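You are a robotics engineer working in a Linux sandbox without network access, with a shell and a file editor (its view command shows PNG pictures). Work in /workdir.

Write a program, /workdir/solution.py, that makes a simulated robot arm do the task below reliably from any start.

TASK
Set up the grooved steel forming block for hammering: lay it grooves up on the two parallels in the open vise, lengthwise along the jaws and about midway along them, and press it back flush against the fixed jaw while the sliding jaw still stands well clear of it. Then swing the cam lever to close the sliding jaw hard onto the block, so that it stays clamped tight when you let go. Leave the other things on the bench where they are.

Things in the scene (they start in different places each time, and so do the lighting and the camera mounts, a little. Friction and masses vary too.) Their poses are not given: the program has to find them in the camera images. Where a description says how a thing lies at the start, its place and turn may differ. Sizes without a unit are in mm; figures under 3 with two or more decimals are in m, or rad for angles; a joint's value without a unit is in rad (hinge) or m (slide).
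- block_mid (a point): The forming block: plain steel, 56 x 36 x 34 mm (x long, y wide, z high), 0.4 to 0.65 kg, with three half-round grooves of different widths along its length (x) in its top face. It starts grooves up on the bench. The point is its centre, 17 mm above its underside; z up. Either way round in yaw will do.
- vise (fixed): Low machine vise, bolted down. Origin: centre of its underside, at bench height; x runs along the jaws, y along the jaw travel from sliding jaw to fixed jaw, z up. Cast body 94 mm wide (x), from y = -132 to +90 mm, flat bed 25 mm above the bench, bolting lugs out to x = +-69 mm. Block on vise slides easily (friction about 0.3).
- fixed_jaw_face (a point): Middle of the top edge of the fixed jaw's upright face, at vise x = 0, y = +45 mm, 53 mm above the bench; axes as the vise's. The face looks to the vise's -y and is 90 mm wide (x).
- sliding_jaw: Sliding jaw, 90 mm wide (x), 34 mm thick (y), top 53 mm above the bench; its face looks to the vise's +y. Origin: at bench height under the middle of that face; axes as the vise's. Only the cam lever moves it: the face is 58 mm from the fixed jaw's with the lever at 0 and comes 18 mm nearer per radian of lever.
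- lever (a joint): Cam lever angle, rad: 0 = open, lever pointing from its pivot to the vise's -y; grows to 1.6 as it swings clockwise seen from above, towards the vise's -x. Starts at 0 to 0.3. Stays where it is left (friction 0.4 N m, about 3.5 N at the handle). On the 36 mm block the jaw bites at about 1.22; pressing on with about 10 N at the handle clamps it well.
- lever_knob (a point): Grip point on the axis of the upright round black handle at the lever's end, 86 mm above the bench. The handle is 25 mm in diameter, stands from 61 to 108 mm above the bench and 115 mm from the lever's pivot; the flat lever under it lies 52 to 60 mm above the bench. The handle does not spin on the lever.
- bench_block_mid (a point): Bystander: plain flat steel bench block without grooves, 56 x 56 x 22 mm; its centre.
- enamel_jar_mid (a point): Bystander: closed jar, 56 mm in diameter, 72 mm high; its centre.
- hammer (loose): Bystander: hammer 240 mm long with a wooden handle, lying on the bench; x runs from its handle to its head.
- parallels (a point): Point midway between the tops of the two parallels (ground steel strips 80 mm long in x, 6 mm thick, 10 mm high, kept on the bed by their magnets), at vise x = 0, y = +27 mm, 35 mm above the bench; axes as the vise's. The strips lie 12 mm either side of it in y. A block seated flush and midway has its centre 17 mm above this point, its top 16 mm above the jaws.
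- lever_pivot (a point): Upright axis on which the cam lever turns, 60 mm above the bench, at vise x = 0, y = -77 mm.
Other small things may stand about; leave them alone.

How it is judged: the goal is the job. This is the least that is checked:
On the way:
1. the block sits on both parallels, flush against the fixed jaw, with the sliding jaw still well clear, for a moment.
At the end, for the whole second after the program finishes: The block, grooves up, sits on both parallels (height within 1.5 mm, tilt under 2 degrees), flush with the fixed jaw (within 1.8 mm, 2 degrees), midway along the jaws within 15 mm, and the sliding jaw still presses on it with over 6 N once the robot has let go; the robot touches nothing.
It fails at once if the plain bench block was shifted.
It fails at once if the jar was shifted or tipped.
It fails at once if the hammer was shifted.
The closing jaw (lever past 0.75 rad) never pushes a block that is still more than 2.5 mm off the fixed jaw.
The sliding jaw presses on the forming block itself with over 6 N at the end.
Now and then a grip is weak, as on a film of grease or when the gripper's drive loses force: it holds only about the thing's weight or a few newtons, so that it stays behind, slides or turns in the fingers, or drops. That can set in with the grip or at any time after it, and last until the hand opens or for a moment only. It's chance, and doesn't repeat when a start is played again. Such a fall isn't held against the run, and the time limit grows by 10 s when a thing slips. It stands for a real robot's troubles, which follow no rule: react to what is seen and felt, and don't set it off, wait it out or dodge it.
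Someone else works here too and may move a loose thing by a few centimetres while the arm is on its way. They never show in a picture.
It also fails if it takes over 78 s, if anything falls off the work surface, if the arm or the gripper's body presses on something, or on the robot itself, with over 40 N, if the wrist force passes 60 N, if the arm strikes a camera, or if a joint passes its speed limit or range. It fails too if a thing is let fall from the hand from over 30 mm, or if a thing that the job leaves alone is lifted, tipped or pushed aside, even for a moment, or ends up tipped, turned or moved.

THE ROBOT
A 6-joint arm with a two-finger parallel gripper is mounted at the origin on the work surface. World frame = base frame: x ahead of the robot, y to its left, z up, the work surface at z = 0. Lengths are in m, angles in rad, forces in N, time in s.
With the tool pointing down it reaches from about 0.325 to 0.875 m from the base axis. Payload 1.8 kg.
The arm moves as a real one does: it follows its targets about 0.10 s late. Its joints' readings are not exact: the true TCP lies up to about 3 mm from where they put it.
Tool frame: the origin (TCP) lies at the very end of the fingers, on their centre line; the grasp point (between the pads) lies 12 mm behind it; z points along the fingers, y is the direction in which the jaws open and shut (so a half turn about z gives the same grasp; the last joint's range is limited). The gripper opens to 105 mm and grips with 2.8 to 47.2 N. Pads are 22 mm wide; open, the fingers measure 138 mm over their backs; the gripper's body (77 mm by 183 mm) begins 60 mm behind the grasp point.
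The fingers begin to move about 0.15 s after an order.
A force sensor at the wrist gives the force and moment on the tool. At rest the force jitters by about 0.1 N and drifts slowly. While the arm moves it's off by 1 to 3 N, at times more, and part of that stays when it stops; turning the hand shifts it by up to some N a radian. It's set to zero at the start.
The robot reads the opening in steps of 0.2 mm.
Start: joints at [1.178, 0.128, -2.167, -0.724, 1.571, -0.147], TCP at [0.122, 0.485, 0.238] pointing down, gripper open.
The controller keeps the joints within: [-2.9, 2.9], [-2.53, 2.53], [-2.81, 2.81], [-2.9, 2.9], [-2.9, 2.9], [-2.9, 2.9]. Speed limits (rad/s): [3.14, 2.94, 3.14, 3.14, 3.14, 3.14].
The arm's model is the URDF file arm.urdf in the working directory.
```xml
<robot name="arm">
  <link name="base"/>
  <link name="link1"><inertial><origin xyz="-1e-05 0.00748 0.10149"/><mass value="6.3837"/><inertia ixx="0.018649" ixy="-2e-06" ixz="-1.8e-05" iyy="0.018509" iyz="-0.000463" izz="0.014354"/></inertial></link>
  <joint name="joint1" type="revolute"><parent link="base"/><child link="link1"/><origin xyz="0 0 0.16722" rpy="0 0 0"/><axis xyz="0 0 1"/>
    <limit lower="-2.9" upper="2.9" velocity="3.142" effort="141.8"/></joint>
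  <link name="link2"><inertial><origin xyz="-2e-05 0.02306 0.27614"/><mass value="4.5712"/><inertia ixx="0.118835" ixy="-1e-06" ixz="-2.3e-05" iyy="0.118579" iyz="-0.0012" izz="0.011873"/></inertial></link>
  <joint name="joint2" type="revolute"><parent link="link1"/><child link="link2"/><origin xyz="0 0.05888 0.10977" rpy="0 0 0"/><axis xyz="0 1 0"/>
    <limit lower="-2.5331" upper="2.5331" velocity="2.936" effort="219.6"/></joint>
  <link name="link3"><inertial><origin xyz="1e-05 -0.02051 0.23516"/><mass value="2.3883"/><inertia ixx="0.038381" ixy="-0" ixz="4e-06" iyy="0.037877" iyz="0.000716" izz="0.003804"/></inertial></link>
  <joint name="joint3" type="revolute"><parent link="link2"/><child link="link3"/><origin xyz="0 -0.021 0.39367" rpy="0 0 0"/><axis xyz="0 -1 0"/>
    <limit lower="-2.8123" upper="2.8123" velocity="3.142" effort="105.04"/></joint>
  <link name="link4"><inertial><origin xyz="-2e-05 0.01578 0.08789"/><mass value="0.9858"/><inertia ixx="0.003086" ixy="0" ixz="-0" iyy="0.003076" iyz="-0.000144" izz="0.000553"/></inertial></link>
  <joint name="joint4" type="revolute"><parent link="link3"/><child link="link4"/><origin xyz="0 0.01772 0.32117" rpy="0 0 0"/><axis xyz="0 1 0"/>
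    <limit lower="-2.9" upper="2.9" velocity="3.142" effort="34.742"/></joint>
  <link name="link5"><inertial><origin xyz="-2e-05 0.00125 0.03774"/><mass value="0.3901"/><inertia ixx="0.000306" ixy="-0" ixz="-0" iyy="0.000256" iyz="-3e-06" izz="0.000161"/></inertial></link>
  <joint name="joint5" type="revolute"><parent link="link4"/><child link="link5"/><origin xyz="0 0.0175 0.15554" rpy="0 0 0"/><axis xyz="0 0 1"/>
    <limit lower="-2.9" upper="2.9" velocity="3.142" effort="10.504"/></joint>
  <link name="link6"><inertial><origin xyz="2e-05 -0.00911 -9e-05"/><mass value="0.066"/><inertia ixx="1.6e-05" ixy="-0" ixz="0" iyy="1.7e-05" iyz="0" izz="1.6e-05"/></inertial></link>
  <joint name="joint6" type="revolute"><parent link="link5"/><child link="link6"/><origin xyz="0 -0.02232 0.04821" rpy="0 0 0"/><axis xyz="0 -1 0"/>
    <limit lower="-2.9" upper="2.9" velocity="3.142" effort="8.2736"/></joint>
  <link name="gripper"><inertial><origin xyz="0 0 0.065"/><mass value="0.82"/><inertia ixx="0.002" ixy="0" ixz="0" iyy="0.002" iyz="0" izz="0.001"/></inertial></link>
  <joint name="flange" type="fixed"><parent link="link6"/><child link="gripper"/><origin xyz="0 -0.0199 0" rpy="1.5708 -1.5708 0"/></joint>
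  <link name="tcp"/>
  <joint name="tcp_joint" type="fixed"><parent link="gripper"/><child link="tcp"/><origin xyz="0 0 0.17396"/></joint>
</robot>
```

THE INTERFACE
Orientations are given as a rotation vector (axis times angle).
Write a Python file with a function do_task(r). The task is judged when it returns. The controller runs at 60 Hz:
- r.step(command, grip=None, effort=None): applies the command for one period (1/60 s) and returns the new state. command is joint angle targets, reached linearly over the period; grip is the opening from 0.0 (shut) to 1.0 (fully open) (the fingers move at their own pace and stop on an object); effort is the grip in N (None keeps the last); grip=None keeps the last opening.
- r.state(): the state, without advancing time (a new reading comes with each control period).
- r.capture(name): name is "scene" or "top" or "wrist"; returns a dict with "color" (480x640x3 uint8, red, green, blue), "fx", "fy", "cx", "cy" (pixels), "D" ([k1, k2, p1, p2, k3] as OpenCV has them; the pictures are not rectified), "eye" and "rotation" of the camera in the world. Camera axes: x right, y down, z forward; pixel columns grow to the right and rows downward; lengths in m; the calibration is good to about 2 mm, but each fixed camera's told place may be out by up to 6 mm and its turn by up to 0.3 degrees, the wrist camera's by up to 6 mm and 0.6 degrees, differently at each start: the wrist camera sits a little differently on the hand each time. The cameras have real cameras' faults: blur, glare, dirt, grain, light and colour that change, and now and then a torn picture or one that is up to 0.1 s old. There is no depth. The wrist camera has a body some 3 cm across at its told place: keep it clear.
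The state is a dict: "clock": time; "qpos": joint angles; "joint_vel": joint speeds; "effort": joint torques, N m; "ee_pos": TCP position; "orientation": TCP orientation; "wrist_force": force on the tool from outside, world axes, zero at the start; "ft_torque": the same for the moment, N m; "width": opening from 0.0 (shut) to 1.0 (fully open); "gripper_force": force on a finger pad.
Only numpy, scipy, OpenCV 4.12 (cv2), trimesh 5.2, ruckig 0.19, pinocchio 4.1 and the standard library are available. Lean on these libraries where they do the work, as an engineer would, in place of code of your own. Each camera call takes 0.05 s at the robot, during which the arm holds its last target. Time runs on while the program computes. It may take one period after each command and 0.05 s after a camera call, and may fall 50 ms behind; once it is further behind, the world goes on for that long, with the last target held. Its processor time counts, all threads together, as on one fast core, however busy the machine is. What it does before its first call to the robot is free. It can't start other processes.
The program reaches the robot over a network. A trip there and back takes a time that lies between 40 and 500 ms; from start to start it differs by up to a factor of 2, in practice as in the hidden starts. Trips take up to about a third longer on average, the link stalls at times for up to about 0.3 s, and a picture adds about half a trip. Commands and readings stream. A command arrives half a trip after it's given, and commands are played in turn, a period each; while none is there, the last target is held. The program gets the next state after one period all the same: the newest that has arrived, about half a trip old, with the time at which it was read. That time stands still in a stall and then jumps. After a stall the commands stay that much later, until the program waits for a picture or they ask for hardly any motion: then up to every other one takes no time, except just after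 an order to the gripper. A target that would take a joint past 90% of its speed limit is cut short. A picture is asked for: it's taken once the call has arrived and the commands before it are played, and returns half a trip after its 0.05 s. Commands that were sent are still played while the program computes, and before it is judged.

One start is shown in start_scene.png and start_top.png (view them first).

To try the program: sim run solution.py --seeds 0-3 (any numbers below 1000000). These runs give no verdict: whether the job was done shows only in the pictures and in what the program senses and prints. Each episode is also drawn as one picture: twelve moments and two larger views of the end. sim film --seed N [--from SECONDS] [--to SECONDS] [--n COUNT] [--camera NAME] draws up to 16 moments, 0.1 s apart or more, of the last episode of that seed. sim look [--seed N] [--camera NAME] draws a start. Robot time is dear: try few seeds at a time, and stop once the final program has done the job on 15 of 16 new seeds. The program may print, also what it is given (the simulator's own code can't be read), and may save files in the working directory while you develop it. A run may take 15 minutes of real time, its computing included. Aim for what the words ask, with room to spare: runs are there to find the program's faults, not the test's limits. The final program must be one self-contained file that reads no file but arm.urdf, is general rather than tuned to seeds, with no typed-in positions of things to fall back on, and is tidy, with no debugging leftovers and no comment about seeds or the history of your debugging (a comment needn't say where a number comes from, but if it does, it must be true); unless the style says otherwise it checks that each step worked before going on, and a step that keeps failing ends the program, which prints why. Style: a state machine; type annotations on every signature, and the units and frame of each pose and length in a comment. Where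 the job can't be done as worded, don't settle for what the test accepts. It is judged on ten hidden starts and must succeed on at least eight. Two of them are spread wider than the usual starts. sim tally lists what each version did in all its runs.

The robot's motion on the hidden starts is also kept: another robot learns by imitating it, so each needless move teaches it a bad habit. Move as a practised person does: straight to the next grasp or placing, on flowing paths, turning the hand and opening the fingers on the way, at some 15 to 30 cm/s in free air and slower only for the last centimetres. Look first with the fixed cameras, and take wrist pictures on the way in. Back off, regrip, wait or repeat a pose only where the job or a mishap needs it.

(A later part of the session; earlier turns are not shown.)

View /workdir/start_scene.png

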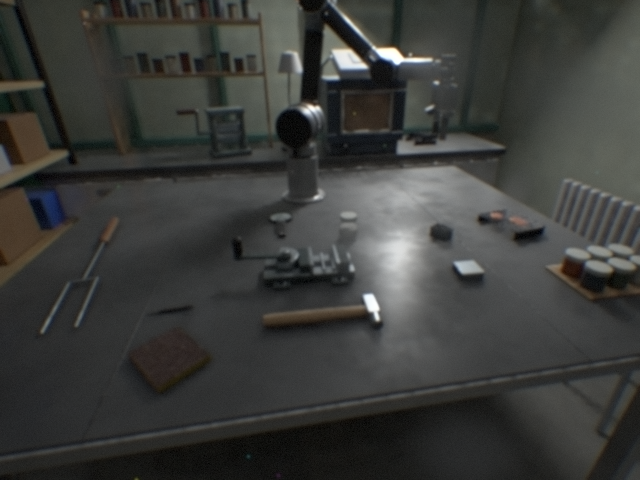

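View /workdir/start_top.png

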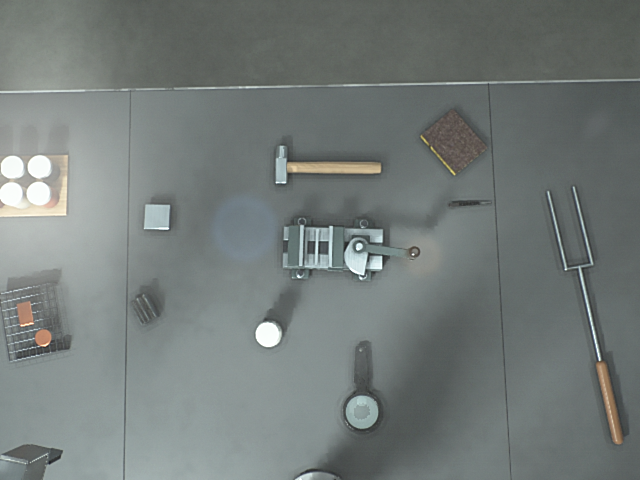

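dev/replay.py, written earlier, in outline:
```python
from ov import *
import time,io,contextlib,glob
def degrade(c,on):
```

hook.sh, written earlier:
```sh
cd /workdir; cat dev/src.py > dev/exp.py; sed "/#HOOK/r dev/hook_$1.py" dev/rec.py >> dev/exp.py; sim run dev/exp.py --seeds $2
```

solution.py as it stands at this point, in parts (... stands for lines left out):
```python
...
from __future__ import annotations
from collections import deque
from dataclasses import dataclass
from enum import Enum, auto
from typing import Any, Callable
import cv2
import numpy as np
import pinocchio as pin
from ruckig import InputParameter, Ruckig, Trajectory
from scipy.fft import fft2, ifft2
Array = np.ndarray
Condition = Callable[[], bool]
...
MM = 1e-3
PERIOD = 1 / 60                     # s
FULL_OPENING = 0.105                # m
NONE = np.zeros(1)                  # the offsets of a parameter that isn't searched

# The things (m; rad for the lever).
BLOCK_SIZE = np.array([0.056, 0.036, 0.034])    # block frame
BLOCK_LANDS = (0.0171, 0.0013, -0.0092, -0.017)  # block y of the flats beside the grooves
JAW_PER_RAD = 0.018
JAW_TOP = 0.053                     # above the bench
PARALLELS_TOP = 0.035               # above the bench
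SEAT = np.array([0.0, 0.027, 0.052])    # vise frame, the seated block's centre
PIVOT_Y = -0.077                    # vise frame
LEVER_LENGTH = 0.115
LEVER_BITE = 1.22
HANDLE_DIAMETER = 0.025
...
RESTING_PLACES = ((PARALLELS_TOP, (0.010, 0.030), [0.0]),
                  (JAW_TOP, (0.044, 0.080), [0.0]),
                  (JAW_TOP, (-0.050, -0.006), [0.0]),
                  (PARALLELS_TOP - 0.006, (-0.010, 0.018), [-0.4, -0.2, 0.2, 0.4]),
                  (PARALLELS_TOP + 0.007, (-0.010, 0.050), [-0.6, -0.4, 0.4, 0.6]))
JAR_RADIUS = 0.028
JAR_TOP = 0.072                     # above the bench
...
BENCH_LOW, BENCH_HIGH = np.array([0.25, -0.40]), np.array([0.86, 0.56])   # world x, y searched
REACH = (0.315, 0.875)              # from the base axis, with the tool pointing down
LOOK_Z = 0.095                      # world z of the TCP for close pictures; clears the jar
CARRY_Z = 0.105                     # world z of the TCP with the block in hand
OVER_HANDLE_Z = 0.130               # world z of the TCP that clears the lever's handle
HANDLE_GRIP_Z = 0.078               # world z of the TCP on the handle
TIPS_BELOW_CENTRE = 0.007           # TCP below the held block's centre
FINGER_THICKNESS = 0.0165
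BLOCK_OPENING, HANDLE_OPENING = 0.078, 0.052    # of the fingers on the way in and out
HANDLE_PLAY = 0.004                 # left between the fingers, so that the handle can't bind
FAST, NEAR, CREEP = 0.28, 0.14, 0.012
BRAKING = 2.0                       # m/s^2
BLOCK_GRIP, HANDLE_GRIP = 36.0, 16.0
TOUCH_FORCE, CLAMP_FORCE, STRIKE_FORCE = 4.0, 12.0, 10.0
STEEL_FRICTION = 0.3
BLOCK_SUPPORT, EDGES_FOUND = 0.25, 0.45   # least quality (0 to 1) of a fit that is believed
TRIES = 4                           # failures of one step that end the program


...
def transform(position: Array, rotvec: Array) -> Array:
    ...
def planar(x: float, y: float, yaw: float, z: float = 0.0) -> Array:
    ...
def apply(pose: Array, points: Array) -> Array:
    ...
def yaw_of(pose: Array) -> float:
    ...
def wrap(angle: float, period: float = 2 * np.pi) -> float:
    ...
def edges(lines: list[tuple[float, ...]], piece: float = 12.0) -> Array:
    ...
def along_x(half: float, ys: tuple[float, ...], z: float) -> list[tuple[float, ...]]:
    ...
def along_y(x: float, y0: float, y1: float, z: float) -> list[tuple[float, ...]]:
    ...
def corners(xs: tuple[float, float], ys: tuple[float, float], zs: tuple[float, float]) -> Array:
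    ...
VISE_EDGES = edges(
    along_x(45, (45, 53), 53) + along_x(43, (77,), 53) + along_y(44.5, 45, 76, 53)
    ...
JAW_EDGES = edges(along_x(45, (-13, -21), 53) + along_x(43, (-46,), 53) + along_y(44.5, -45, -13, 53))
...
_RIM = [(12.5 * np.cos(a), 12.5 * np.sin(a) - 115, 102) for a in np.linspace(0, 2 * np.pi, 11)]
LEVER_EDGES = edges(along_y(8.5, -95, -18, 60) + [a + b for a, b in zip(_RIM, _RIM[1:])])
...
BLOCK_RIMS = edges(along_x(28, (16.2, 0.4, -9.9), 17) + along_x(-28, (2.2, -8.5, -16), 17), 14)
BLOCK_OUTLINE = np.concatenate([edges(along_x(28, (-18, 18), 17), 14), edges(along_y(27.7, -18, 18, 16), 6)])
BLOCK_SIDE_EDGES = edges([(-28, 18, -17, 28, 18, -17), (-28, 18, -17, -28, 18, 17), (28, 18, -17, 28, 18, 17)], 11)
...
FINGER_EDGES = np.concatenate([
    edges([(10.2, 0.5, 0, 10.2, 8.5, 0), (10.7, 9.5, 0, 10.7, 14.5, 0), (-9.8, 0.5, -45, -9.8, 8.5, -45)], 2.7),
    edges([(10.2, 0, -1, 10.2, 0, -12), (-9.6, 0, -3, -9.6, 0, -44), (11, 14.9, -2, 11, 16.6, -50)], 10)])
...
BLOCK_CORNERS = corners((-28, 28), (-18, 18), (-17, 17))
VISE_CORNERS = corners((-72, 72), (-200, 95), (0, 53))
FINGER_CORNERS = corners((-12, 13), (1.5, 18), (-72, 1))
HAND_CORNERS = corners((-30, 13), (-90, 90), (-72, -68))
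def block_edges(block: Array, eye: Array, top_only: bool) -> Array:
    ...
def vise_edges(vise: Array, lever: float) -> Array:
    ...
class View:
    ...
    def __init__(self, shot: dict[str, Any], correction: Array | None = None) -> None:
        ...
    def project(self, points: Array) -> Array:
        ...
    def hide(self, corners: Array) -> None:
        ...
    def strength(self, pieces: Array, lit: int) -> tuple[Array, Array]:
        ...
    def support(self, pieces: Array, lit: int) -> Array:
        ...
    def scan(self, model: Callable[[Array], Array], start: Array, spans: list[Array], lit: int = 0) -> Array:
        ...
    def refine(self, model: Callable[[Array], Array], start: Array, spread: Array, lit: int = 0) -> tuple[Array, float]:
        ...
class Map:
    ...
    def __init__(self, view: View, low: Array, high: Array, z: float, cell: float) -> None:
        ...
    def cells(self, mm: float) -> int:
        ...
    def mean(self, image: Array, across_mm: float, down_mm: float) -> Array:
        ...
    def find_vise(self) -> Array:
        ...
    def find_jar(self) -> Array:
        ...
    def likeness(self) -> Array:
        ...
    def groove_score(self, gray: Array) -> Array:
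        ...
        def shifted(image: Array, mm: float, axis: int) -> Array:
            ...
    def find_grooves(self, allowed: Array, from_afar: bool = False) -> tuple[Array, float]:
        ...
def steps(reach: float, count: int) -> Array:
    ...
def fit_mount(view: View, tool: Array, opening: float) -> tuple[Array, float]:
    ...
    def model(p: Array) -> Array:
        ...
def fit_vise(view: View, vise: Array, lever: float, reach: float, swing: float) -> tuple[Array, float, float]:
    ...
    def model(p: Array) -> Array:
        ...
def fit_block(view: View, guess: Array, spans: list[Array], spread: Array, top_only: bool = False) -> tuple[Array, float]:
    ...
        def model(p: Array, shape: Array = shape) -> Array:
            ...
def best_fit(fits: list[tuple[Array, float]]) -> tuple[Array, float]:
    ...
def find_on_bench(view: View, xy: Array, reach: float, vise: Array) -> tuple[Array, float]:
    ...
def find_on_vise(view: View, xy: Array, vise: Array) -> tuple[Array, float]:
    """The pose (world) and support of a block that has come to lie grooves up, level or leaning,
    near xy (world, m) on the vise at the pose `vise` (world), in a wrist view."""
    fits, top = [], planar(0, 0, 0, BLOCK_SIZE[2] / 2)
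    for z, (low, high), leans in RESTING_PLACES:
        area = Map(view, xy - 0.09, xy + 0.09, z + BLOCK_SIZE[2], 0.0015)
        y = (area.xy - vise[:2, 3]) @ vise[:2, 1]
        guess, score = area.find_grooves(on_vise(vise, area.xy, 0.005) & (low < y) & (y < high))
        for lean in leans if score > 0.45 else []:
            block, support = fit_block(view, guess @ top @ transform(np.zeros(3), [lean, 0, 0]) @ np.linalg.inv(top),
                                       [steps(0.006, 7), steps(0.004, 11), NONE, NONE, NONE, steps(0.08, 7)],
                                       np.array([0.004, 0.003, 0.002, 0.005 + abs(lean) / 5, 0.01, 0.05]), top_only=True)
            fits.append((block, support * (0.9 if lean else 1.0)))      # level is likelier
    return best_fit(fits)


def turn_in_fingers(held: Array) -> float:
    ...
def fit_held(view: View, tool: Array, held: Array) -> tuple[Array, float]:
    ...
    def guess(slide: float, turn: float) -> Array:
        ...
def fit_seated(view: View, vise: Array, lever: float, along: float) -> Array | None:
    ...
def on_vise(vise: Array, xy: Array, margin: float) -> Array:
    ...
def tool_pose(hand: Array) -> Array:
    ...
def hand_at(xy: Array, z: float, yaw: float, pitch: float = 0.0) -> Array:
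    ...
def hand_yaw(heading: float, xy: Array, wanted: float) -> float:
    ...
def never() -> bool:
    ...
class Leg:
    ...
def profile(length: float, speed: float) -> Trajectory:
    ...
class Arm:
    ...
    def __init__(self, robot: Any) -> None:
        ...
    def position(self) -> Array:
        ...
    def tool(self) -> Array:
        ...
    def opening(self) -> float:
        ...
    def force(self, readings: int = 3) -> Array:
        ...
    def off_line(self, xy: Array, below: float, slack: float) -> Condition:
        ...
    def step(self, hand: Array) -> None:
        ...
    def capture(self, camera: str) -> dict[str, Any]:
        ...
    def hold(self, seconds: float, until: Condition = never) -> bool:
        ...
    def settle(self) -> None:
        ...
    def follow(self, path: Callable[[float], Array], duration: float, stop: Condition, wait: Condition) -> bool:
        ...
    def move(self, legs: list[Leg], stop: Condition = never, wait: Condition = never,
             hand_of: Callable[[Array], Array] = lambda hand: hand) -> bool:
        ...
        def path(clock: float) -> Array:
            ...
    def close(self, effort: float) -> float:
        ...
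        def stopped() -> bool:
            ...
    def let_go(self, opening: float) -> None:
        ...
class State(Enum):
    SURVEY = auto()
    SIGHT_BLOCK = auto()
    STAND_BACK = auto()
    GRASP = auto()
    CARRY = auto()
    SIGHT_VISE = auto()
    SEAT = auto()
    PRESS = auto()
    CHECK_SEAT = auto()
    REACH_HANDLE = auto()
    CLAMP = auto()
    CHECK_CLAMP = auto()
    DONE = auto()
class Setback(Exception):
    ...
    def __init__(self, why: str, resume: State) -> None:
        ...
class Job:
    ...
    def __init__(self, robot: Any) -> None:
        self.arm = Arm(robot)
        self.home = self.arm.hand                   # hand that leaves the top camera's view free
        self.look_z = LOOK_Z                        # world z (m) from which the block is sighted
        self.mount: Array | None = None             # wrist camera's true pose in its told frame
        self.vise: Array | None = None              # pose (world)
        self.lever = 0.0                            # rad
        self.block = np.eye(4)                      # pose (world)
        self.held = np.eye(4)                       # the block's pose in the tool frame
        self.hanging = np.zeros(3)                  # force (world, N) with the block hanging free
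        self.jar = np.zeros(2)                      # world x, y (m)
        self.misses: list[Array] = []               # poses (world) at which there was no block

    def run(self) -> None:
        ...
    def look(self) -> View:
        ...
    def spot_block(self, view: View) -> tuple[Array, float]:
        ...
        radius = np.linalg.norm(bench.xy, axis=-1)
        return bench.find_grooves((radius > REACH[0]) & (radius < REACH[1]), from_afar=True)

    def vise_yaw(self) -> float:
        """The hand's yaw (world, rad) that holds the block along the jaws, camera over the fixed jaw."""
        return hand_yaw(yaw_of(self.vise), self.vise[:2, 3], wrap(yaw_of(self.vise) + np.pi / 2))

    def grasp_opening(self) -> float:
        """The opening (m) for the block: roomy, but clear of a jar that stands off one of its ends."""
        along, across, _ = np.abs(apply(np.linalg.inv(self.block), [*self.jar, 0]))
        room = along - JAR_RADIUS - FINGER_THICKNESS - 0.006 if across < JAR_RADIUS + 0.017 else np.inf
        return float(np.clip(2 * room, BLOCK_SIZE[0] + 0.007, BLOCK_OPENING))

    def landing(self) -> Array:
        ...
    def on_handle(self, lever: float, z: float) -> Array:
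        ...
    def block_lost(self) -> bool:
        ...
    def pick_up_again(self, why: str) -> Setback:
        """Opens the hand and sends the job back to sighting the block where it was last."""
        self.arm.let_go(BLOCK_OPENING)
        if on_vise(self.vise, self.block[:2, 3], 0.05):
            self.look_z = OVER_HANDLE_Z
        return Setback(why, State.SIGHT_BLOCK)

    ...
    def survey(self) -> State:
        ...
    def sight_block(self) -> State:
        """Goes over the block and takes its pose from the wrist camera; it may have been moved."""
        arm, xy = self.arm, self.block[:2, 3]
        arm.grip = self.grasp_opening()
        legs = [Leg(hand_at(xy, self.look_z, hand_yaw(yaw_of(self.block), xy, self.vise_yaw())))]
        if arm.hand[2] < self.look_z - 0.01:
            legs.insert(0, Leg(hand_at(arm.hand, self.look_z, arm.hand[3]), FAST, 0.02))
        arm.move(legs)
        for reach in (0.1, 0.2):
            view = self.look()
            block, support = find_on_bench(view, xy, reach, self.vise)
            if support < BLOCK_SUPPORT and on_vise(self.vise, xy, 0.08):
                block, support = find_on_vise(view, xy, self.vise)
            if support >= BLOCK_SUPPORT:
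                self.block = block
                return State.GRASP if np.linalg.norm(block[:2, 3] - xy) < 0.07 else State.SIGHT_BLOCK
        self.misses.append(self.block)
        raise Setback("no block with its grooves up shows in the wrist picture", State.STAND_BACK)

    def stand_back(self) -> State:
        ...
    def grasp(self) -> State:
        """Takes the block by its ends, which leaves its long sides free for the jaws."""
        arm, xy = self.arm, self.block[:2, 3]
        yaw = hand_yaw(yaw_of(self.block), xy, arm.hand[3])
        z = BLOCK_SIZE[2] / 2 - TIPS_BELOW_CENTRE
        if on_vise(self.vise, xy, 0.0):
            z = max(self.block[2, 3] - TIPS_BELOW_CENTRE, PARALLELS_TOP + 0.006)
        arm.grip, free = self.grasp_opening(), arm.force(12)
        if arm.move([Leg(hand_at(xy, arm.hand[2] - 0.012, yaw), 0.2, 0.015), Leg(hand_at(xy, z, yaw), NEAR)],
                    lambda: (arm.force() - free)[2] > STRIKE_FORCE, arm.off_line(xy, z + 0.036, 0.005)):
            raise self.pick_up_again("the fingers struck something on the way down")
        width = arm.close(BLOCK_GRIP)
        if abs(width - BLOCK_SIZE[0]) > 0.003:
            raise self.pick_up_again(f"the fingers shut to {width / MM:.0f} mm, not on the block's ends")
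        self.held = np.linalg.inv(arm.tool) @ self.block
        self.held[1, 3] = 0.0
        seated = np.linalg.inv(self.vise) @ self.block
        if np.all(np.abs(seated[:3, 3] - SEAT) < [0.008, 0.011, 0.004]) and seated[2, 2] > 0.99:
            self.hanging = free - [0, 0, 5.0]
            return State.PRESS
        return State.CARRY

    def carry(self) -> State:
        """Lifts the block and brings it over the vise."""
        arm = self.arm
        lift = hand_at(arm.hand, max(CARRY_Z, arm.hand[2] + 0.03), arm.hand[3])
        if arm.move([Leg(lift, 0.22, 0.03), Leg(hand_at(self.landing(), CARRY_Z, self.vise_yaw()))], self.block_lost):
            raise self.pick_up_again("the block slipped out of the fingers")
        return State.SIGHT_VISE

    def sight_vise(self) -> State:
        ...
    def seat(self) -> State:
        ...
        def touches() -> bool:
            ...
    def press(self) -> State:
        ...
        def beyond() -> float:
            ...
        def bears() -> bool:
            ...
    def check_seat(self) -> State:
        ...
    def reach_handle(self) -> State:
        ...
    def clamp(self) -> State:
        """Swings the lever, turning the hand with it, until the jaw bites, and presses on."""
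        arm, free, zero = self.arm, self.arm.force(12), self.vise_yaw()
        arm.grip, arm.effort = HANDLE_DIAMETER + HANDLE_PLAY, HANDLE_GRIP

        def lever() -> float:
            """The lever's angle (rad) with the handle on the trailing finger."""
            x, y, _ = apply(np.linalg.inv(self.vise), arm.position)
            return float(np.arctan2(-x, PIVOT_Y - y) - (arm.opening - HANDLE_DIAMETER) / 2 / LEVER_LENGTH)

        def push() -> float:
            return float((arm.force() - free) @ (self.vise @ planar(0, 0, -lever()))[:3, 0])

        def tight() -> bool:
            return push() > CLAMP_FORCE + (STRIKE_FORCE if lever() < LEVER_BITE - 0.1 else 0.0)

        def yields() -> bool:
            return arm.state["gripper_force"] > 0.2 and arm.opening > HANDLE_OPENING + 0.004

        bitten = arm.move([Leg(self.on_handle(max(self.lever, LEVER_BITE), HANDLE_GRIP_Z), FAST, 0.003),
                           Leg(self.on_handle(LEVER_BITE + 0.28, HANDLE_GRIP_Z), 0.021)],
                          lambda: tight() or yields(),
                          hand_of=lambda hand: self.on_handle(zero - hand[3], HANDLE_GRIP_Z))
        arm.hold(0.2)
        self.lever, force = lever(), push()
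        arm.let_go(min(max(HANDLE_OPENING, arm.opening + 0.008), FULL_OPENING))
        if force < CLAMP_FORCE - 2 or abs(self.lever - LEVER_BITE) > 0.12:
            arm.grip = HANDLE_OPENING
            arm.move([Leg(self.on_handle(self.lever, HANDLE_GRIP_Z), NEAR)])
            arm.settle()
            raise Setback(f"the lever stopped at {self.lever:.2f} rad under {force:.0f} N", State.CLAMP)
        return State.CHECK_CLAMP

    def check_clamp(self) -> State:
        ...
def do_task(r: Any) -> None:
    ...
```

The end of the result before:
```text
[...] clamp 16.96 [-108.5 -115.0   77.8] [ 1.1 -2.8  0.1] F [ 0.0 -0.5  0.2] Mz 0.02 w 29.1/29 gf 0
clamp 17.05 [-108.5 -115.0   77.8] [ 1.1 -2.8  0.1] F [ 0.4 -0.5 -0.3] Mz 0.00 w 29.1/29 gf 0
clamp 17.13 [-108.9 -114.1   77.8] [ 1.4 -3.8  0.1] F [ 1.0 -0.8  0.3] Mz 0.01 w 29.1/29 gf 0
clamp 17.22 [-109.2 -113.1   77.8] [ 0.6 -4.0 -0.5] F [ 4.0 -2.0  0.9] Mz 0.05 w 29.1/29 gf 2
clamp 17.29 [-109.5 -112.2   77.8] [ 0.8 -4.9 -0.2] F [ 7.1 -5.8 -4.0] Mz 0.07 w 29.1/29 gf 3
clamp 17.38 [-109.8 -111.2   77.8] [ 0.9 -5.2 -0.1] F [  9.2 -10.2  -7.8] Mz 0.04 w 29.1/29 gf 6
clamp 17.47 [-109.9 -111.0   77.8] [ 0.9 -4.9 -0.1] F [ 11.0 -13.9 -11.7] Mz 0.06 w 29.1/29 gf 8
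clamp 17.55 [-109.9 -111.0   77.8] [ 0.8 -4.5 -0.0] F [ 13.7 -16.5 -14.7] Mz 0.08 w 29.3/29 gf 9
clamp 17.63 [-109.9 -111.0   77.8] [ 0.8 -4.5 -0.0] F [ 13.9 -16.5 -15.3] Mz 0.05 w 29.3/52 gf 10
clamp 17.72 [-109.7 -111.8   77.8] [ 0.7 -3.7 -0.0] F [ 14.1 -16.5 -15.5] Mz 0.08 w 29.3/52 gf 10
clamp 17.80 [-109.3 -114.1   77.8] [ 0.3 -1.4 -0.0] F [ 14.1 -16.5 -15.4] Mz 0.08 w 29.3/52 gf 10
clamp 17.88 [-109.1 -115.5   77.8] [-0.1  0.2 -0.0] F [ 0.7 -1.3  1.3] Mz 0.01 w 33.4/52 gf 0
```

```bash
cd /workdir; cat > dev/ov3.py <<'E'
from replay import *
o=[]
for k in sys.argv[1:]:
    L,P=pickle.load(open(f'rec/{k}.pkl','rb'))
    c=[p for p in P if p[0]=='sight_block'][1]
    o.append(pic(View(c[2],c[4]['mount']),np.zeros((0,2,3)),(140,60,500,420),2.2))
o+=[o[0]*0]*(-len(o)%2);cv2.imwrite('pics/m0.png',np.vstack([np.hstack(o[i:i+2]) for i in range(0,len(o),2)]))
E
python3 dev/ov3.py 35 36 37 38
```

View /workdir/pics/m0.png

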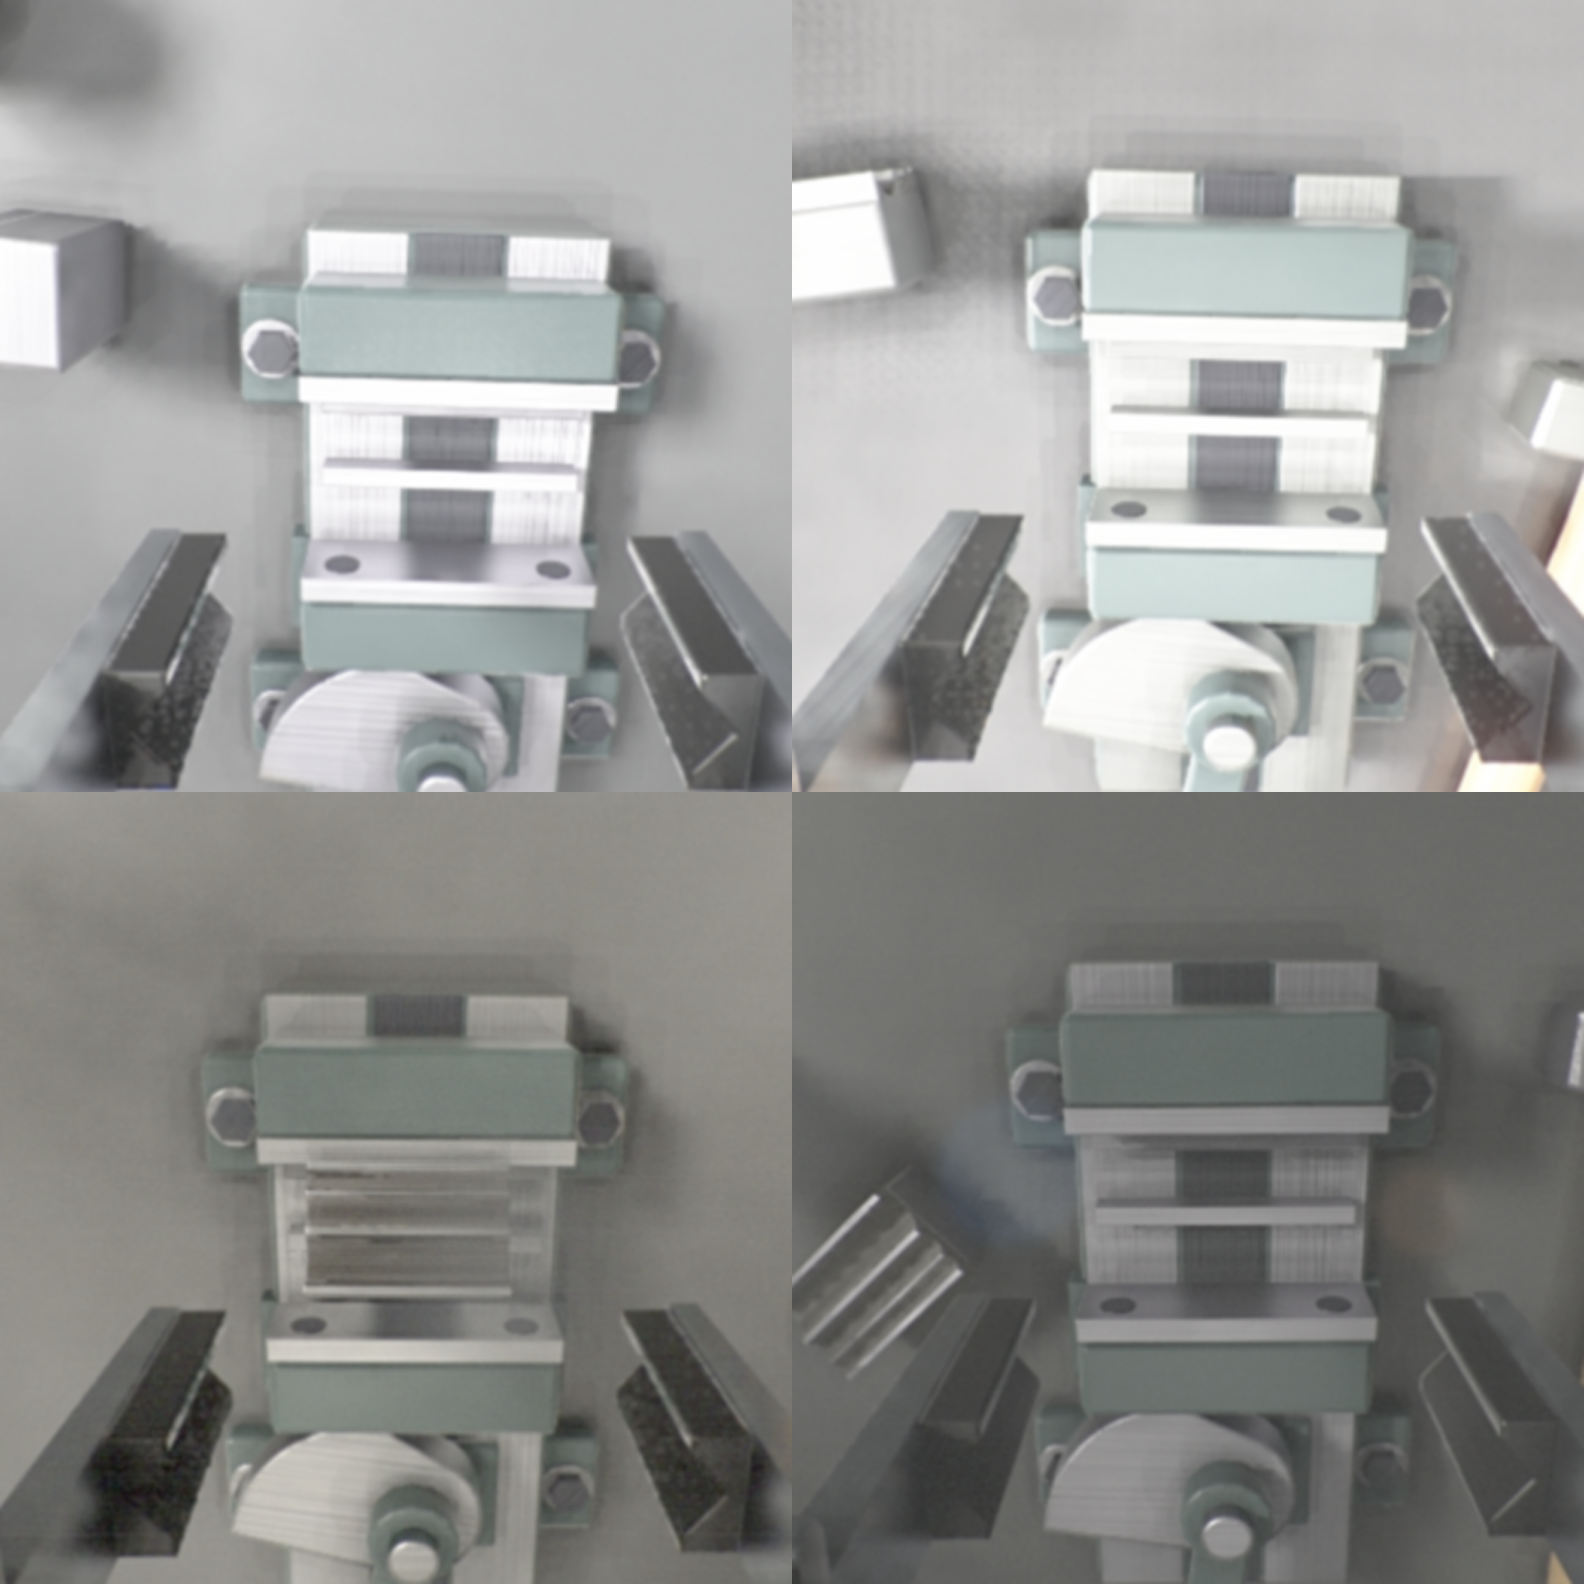

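```bash
cd /workdir; python3 - <<'E'
s=open('dev/src.py').read()
def rep(a,b,n=1):
    global s
    assert s.count(a)==n,(s.count(a),a); s=s.replace(a,b)
rep('''            fits.append((block, support * (0.9 if lean else 1.0)))      # level is likelier
''','''            if support > 0.58:      # the empty vise has many straight edges too
                fits.append((block, support * (0.9 if lean else 1.0)))      # level is likelier
''')
rep('''        if on_vise(self.vise, self.block[:2, 3], 0.05):
            self.look_z = OVER_HANDLE_Z
''','')
rep('''        self.look_z = LOOK_Z                        # world z (m) from which the block is sighted
''','')
rep('''        arm.grip = self.grasp_opening()
        legs = [Leg(hand_at(xy, self.look_z, hand_yaw(yaw_of(self.block), xy, self.vise_yaw())))]
        if arm.hand[2] < self.look_z - 0.01:
            legs.insert(0, Leg(hand_at(arm.hand, self.look_z, arm.hand[3]), FAST, 0.02))
''','''        arm.grip = self.grasp_opening()
        z = OVER_HANDLE_Z if on_vise(self.vise, xy, 0.02) or self.on_lever_side(xy) else LOOK_Z
        legs = [Leg(hand_at(xy, z, hand_yaw(yaw_of(self.block), xy, self.vise_yaw())))]
        if arm.hand[2] < z - 0.01:
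            legs.insert(0, Leg(hand_at(arm.hand, z, arm.hand[3]), FAST, 0.02))
''')
rep('''    def grasp_opening(self)''','''    def on_lever_side(self, xy: Array) -> bool:
        """Whether the way to or from xy (world, m) may lead past the lever's handle."""
        return bool((xy - self.vise[:2, 3]) @ self.vise[:2, 1] < PIVOT_Y / 2)

    def grasp_opening(self)''')
rep('''        lift = hand_at(arm.hand, max(CARRY_Z, arm.hand[2] + 0.03), arm.hand[3])
''','''        z = OVER_HANDLE_Z + 0.01 if self.on_lever_side(arm.hand[:2]) else CARRY_Z
        lift = hand_at(arm.hand, z, arm.hand[3])
''')
rep("self.hanging = free - [0, 0, 5.0]","self.hanging = free - [0, 0, BLOCK_WEIGHT]")
rep("BLOCK_LANDS =","BLOCK_WEIGHT = 5.0                  # N, roughly\nBLOCK_LANDS =")
rep("BLOCK_GRIP, HANDLE_GRIP = 36.0, 16.0","BLOCK_GRIP, HANDLE_GRIP = 36.0, 13.0")
rep('''        def yields() -> bool:
            return arm.state["gripper_force"] > 0.2 and arm.opening > HANDLE_OPENING + 0.004
''','''        def yields() -> bool:
            """Whether the handle is prising the fingers open."""
            openings.append(arm.opening)
            return arm.opening > min(openings) + 0.006
''')
rep('''        arm.grip, arm.effort = HANDLE_DIAMETER + HANDLE_PLAY, HANDLE_GRIP
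''','''        arm.grip, arm.effort = HANDLE_DIAMETER + HANDLE_PLAY, HANDLE_GRIP
        openings: list[float] = []
''')
rep('''            arm.grip = HANDLE_OPENING
            arm.move([Leg(self.on_handle(self.lever''','''            arm.move([Leg(self.on_handle(self.lever''')
rep("< 2.55]","< 2.7]")
rep('''            if support < BLOCK_SUPPORT and on_vise(self.vise, xy, 0.08):''','''            if support < BLOCK_SUPPORT and on_vise(self.vise, xy, 0.08):''')
rep('''        raise Setback("no block with its grooves up shows in the wrist picture", State.STAND_BACK)''','''        raise Setback("no block with its grooves up shows here; it may have tumbled over", State.STAND_BACK)''')
open('dev/src.py','w').write(s)
E
for m in "carry 0.05:214" "seat 0.2:216" "lever:212" "carry 0.015:215"; do echo ${m%:*} > dev/mode; echo == $m; bash dev/hook.sh f ${m#*:} | grep -v "mount\|  top \[\|1 run"; done
```

```text
== carry 0.05:214
seed 214: ran (36.19 s, 1.95 s of it while the program computed)
  peaks (forces smoothed over 0.04 s; joint_speed as a share of its limit): {'wrist_N': 7.49, 'joint_speed': 0.59}; upsets: ['block was moved 24 mm at 1.4 s']
  printed:
    top block [0.36 0.39] 0.47 [0.445 0.056]
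    bench 0.96 support 0.74 moved [ 14.666 -12.385  -0.78 ] -0.044 [-0.001  0.     1.   ]
    7.0 s, SIGHT_VISE: the block slipped out of the fingers
    bench 0.33 onvise 0.44 onvise 0.48 onvise 0.25 onvise 0.38 onvise 0.52 support 0.0 moved [-653.844  -55.118 -116.366] -0.211 [0. 0. 1.]
    bench 0.36 onvise 0.41 onvise 0.51 onvise 0.24 onvise 0.39 onvise 0.53 support 0.0 moved [-653.844  -55.118 -116.366] -0.211 [0. 0. 1.]
    8.1 s, SIGHT_BLOCK: no block with its grooves up shows here; it may have tumbled over
    top block [ 0.3 -0.1] 0.35 [0.445 0.056]
    top block [ 0.3 -0.1] 0.35
    bench 0.37 support 0.0 moved [-5.5  0.5  0. ] 0.0 [0. 0. 1.]
    bench 0.37 support 0.0 moved [-6.5  1.   0. ] 0.0 [0. 0. 1.]
    17.6 s, SIGHT_BLOCK: no block with its grooves up shows here; it may have tumbled over
    top block [0.75  0.066] 0.31 [0.445 0.056]
    top block [0.75  0.066] 0.31
    bench 0.24 onvise 0.28 onvise -inf onvise -inf onvise 0.25 onvise 0.25 support 0.0 moved [-750.  -66.  -17.] -1.571 [0. 0. 1.]
    bench 0.25 onvise 0.24 onvise -inf onvise -inf onvise 0.25 onvise 0.13 support 0.0 moved [-750.  -66.  -17.] -1.571 [0. 0. 1.]
    25.3 s, SIGHT_BLOCK: no block with its grooves up shows here; it may have tumbled over
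    top block [ 0.748 -0.352] 0.28 [0.445 0.056]
    top block [ 0.748 -0.352] 0.28
    bench 0.49 support 0.0 moved [74.  39.5  0. ] -0.785 [0. 0. 1.]
    bench 0.54 support 0.0 moved [86.5 26.5  0. ] 0.131 [0. 0. 1.]
    34.7 s, SIGHT_BLOCK: no block with its grooves up shows here; it may have tumbled over
    Giving up: SIGHT_BLOCK failed 4 times.
    rec 40 survey 0.0 | sight_block 0.3 | grasp 2.5 | carry 4.0 | sight_vise 6.6 | sight_block 7.0 | stand_back 8.1 | survey 11.3 | sight_block 12.3 | stand_back 17.6 | survey 20.5 | sight_block 21.4 | stand_back 25.3 | survey 28.9 | sight_block 29.9
seed 214 drawn, picture: /workdir/pics/film_47_214.png
== seat 0.2:216
seed 216: stopped at 7.39 s: the force at the wrist passed 60 N (7.39 s, 0.37 s of it while the program computed)
  peaks (forces smoothed over 0.04 s; joint_speed as a share of its limit): {'wrist_N': 60.02, 'joint_speed': 0.28}; upsets: ['block was moved 17 mm at 1.6 s']
  printed:
    top block [0.408 0.232] 0.61 [0.451 0.08 ]
    bench 1.08 support 0.75 moved [12.992 17.346  0.823] -0.006 [-0. -0.  1.]
    held 0.75 [ 1.682  0.049 -9.611] [ 0.008 -0.002 -1.   ]
    vise 0.85 [1.348 0.011 0.558] -0.02
    down True 7.35 [ 1.253 -0.673 29.812] 0.0
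    rec 41 survey 0.0 | sight_block 0.3 | grasp 2.7 | carry 4.3 | sight_vise 6.3 | seat 6.6
seed 216 drawn, picture: /workdir/pics/film_48_216.png
== lever:212
seed 212: ran (19.4 s, 0.3 s of it while the program computed)
  peaks (forces smoothed over 0.04 s; joint_speed as a share of its limit): {'wrist_N': 33.31, 'joint_speed': 0.56}
  printed:
    top block [0.366 0.308] 0.52 [0.409 0.083]
    bench 0.91 support 0.81 moved [ -9.27  -14.281  -1.653] 0.063 [-0.002  0.001  1.   ]
    held 0.8 [-0.257 -0.178 -8.389] [ 0.013 -0.003 -1.   ]
    vise 0.84 [-2.498  3.772  0.114] -0.015
    down True 8.0917 [ 0.154  0.025 -0.153] 0.0
    back True 9.025 5.5 -0.1 [  5.012 -21.246  12.955] 0.05569903189066058
    fit_seated 0.76 0.83 [ 2.023 -0.063  0.056]
    seated 2.0 0.09 0.001
    clamp True 14.1 1.203 6.0 39.4 [ 2.818 -5.348 -2.86 ]
    15.1 s, CLAMP: the lever stopped at 1.20 rad under 6 N
    clamp True 16.0333 1.217 20.8 29.3 [ 16.423 -14.993 -14.509]
    end 0.62 1.236
    The block is seated and clamped.
    rec 42 survey 0.0 | sight_block 0.3 | grasp 2.5 | carry 4.0 | sight_vise 6.3 | seat 6.5 | press 8.1 | check_seat 9.4 | reach_handle 10.3 | clamp 12.1 | clamp 15.1 | check_clamp 16.8
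seed 212 drawn, picture: /workdir/pics/film_49_212.png
== carry 0.015:215
seed 215: ran (21.42 s, 0.4 s of it while the program computed)
  peaks (forces smoothed over 0.04 s; joint_speed as a share of its limit): {'wrist_N': 25.05, 'joint_speed': 0.45}; upsets: ['block was moved 25 mm at 1.5 s']
  printed:
    top block [0.38  0.238] 0.58 [0.403 0.113]
    bench 0.88 support 0.75 moved [-13.785  21.564  -1.518] 0.062 [0.    0.001 1.   ]
    7.1 s, SIGHT_VISE: the block slipped out of the fingers
    bench 0.19 onvise 0.47 onvise 0.65 onvise 0.27 onvise 0.42 onvise 0.71 support 0.61 moved [  6.234  -3.917 -55.049] -0.021 [-0.084  0.612  0.786]
    held 0.77 [-3.924  0.127  1.858] [ 0.618 -0.    -0.786]
    vise 0.79 [1.406 0.158 0.644] -0.014
    down True 12.175 [ 1.202 -0.792  2.064] 0.5
    back True 13.225 6.5 -2.4 [  3.255 -18.433   7.885] 0.05549273917995444
    fit_seated 0.75 0.76 [0.157 0.304 0.441]
    seated 0.2 -0.1 0.0
    clamp True 18.7583 1.213 21.5 29.3 [ 11.038 -18.431 -14.205]
    end 0.67 1.222
    The block is seated and clamped.
    rec 43 survey 0.0 | sight_block 0.2 | grasp 2.5 | carry 4.1 | sight_vise 6.8 | sight_block 7.1 | grasp 8.0 | carry 9.4 | sight_vise 10.1 | seat 10.3 | press 12.2 | check_seat 14.1 | reach_handle 15.3 | clamp 17.0 | check_clamp 19.1
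seed 215 drawn, picture: /workdir/pics/film_50_215.png
```

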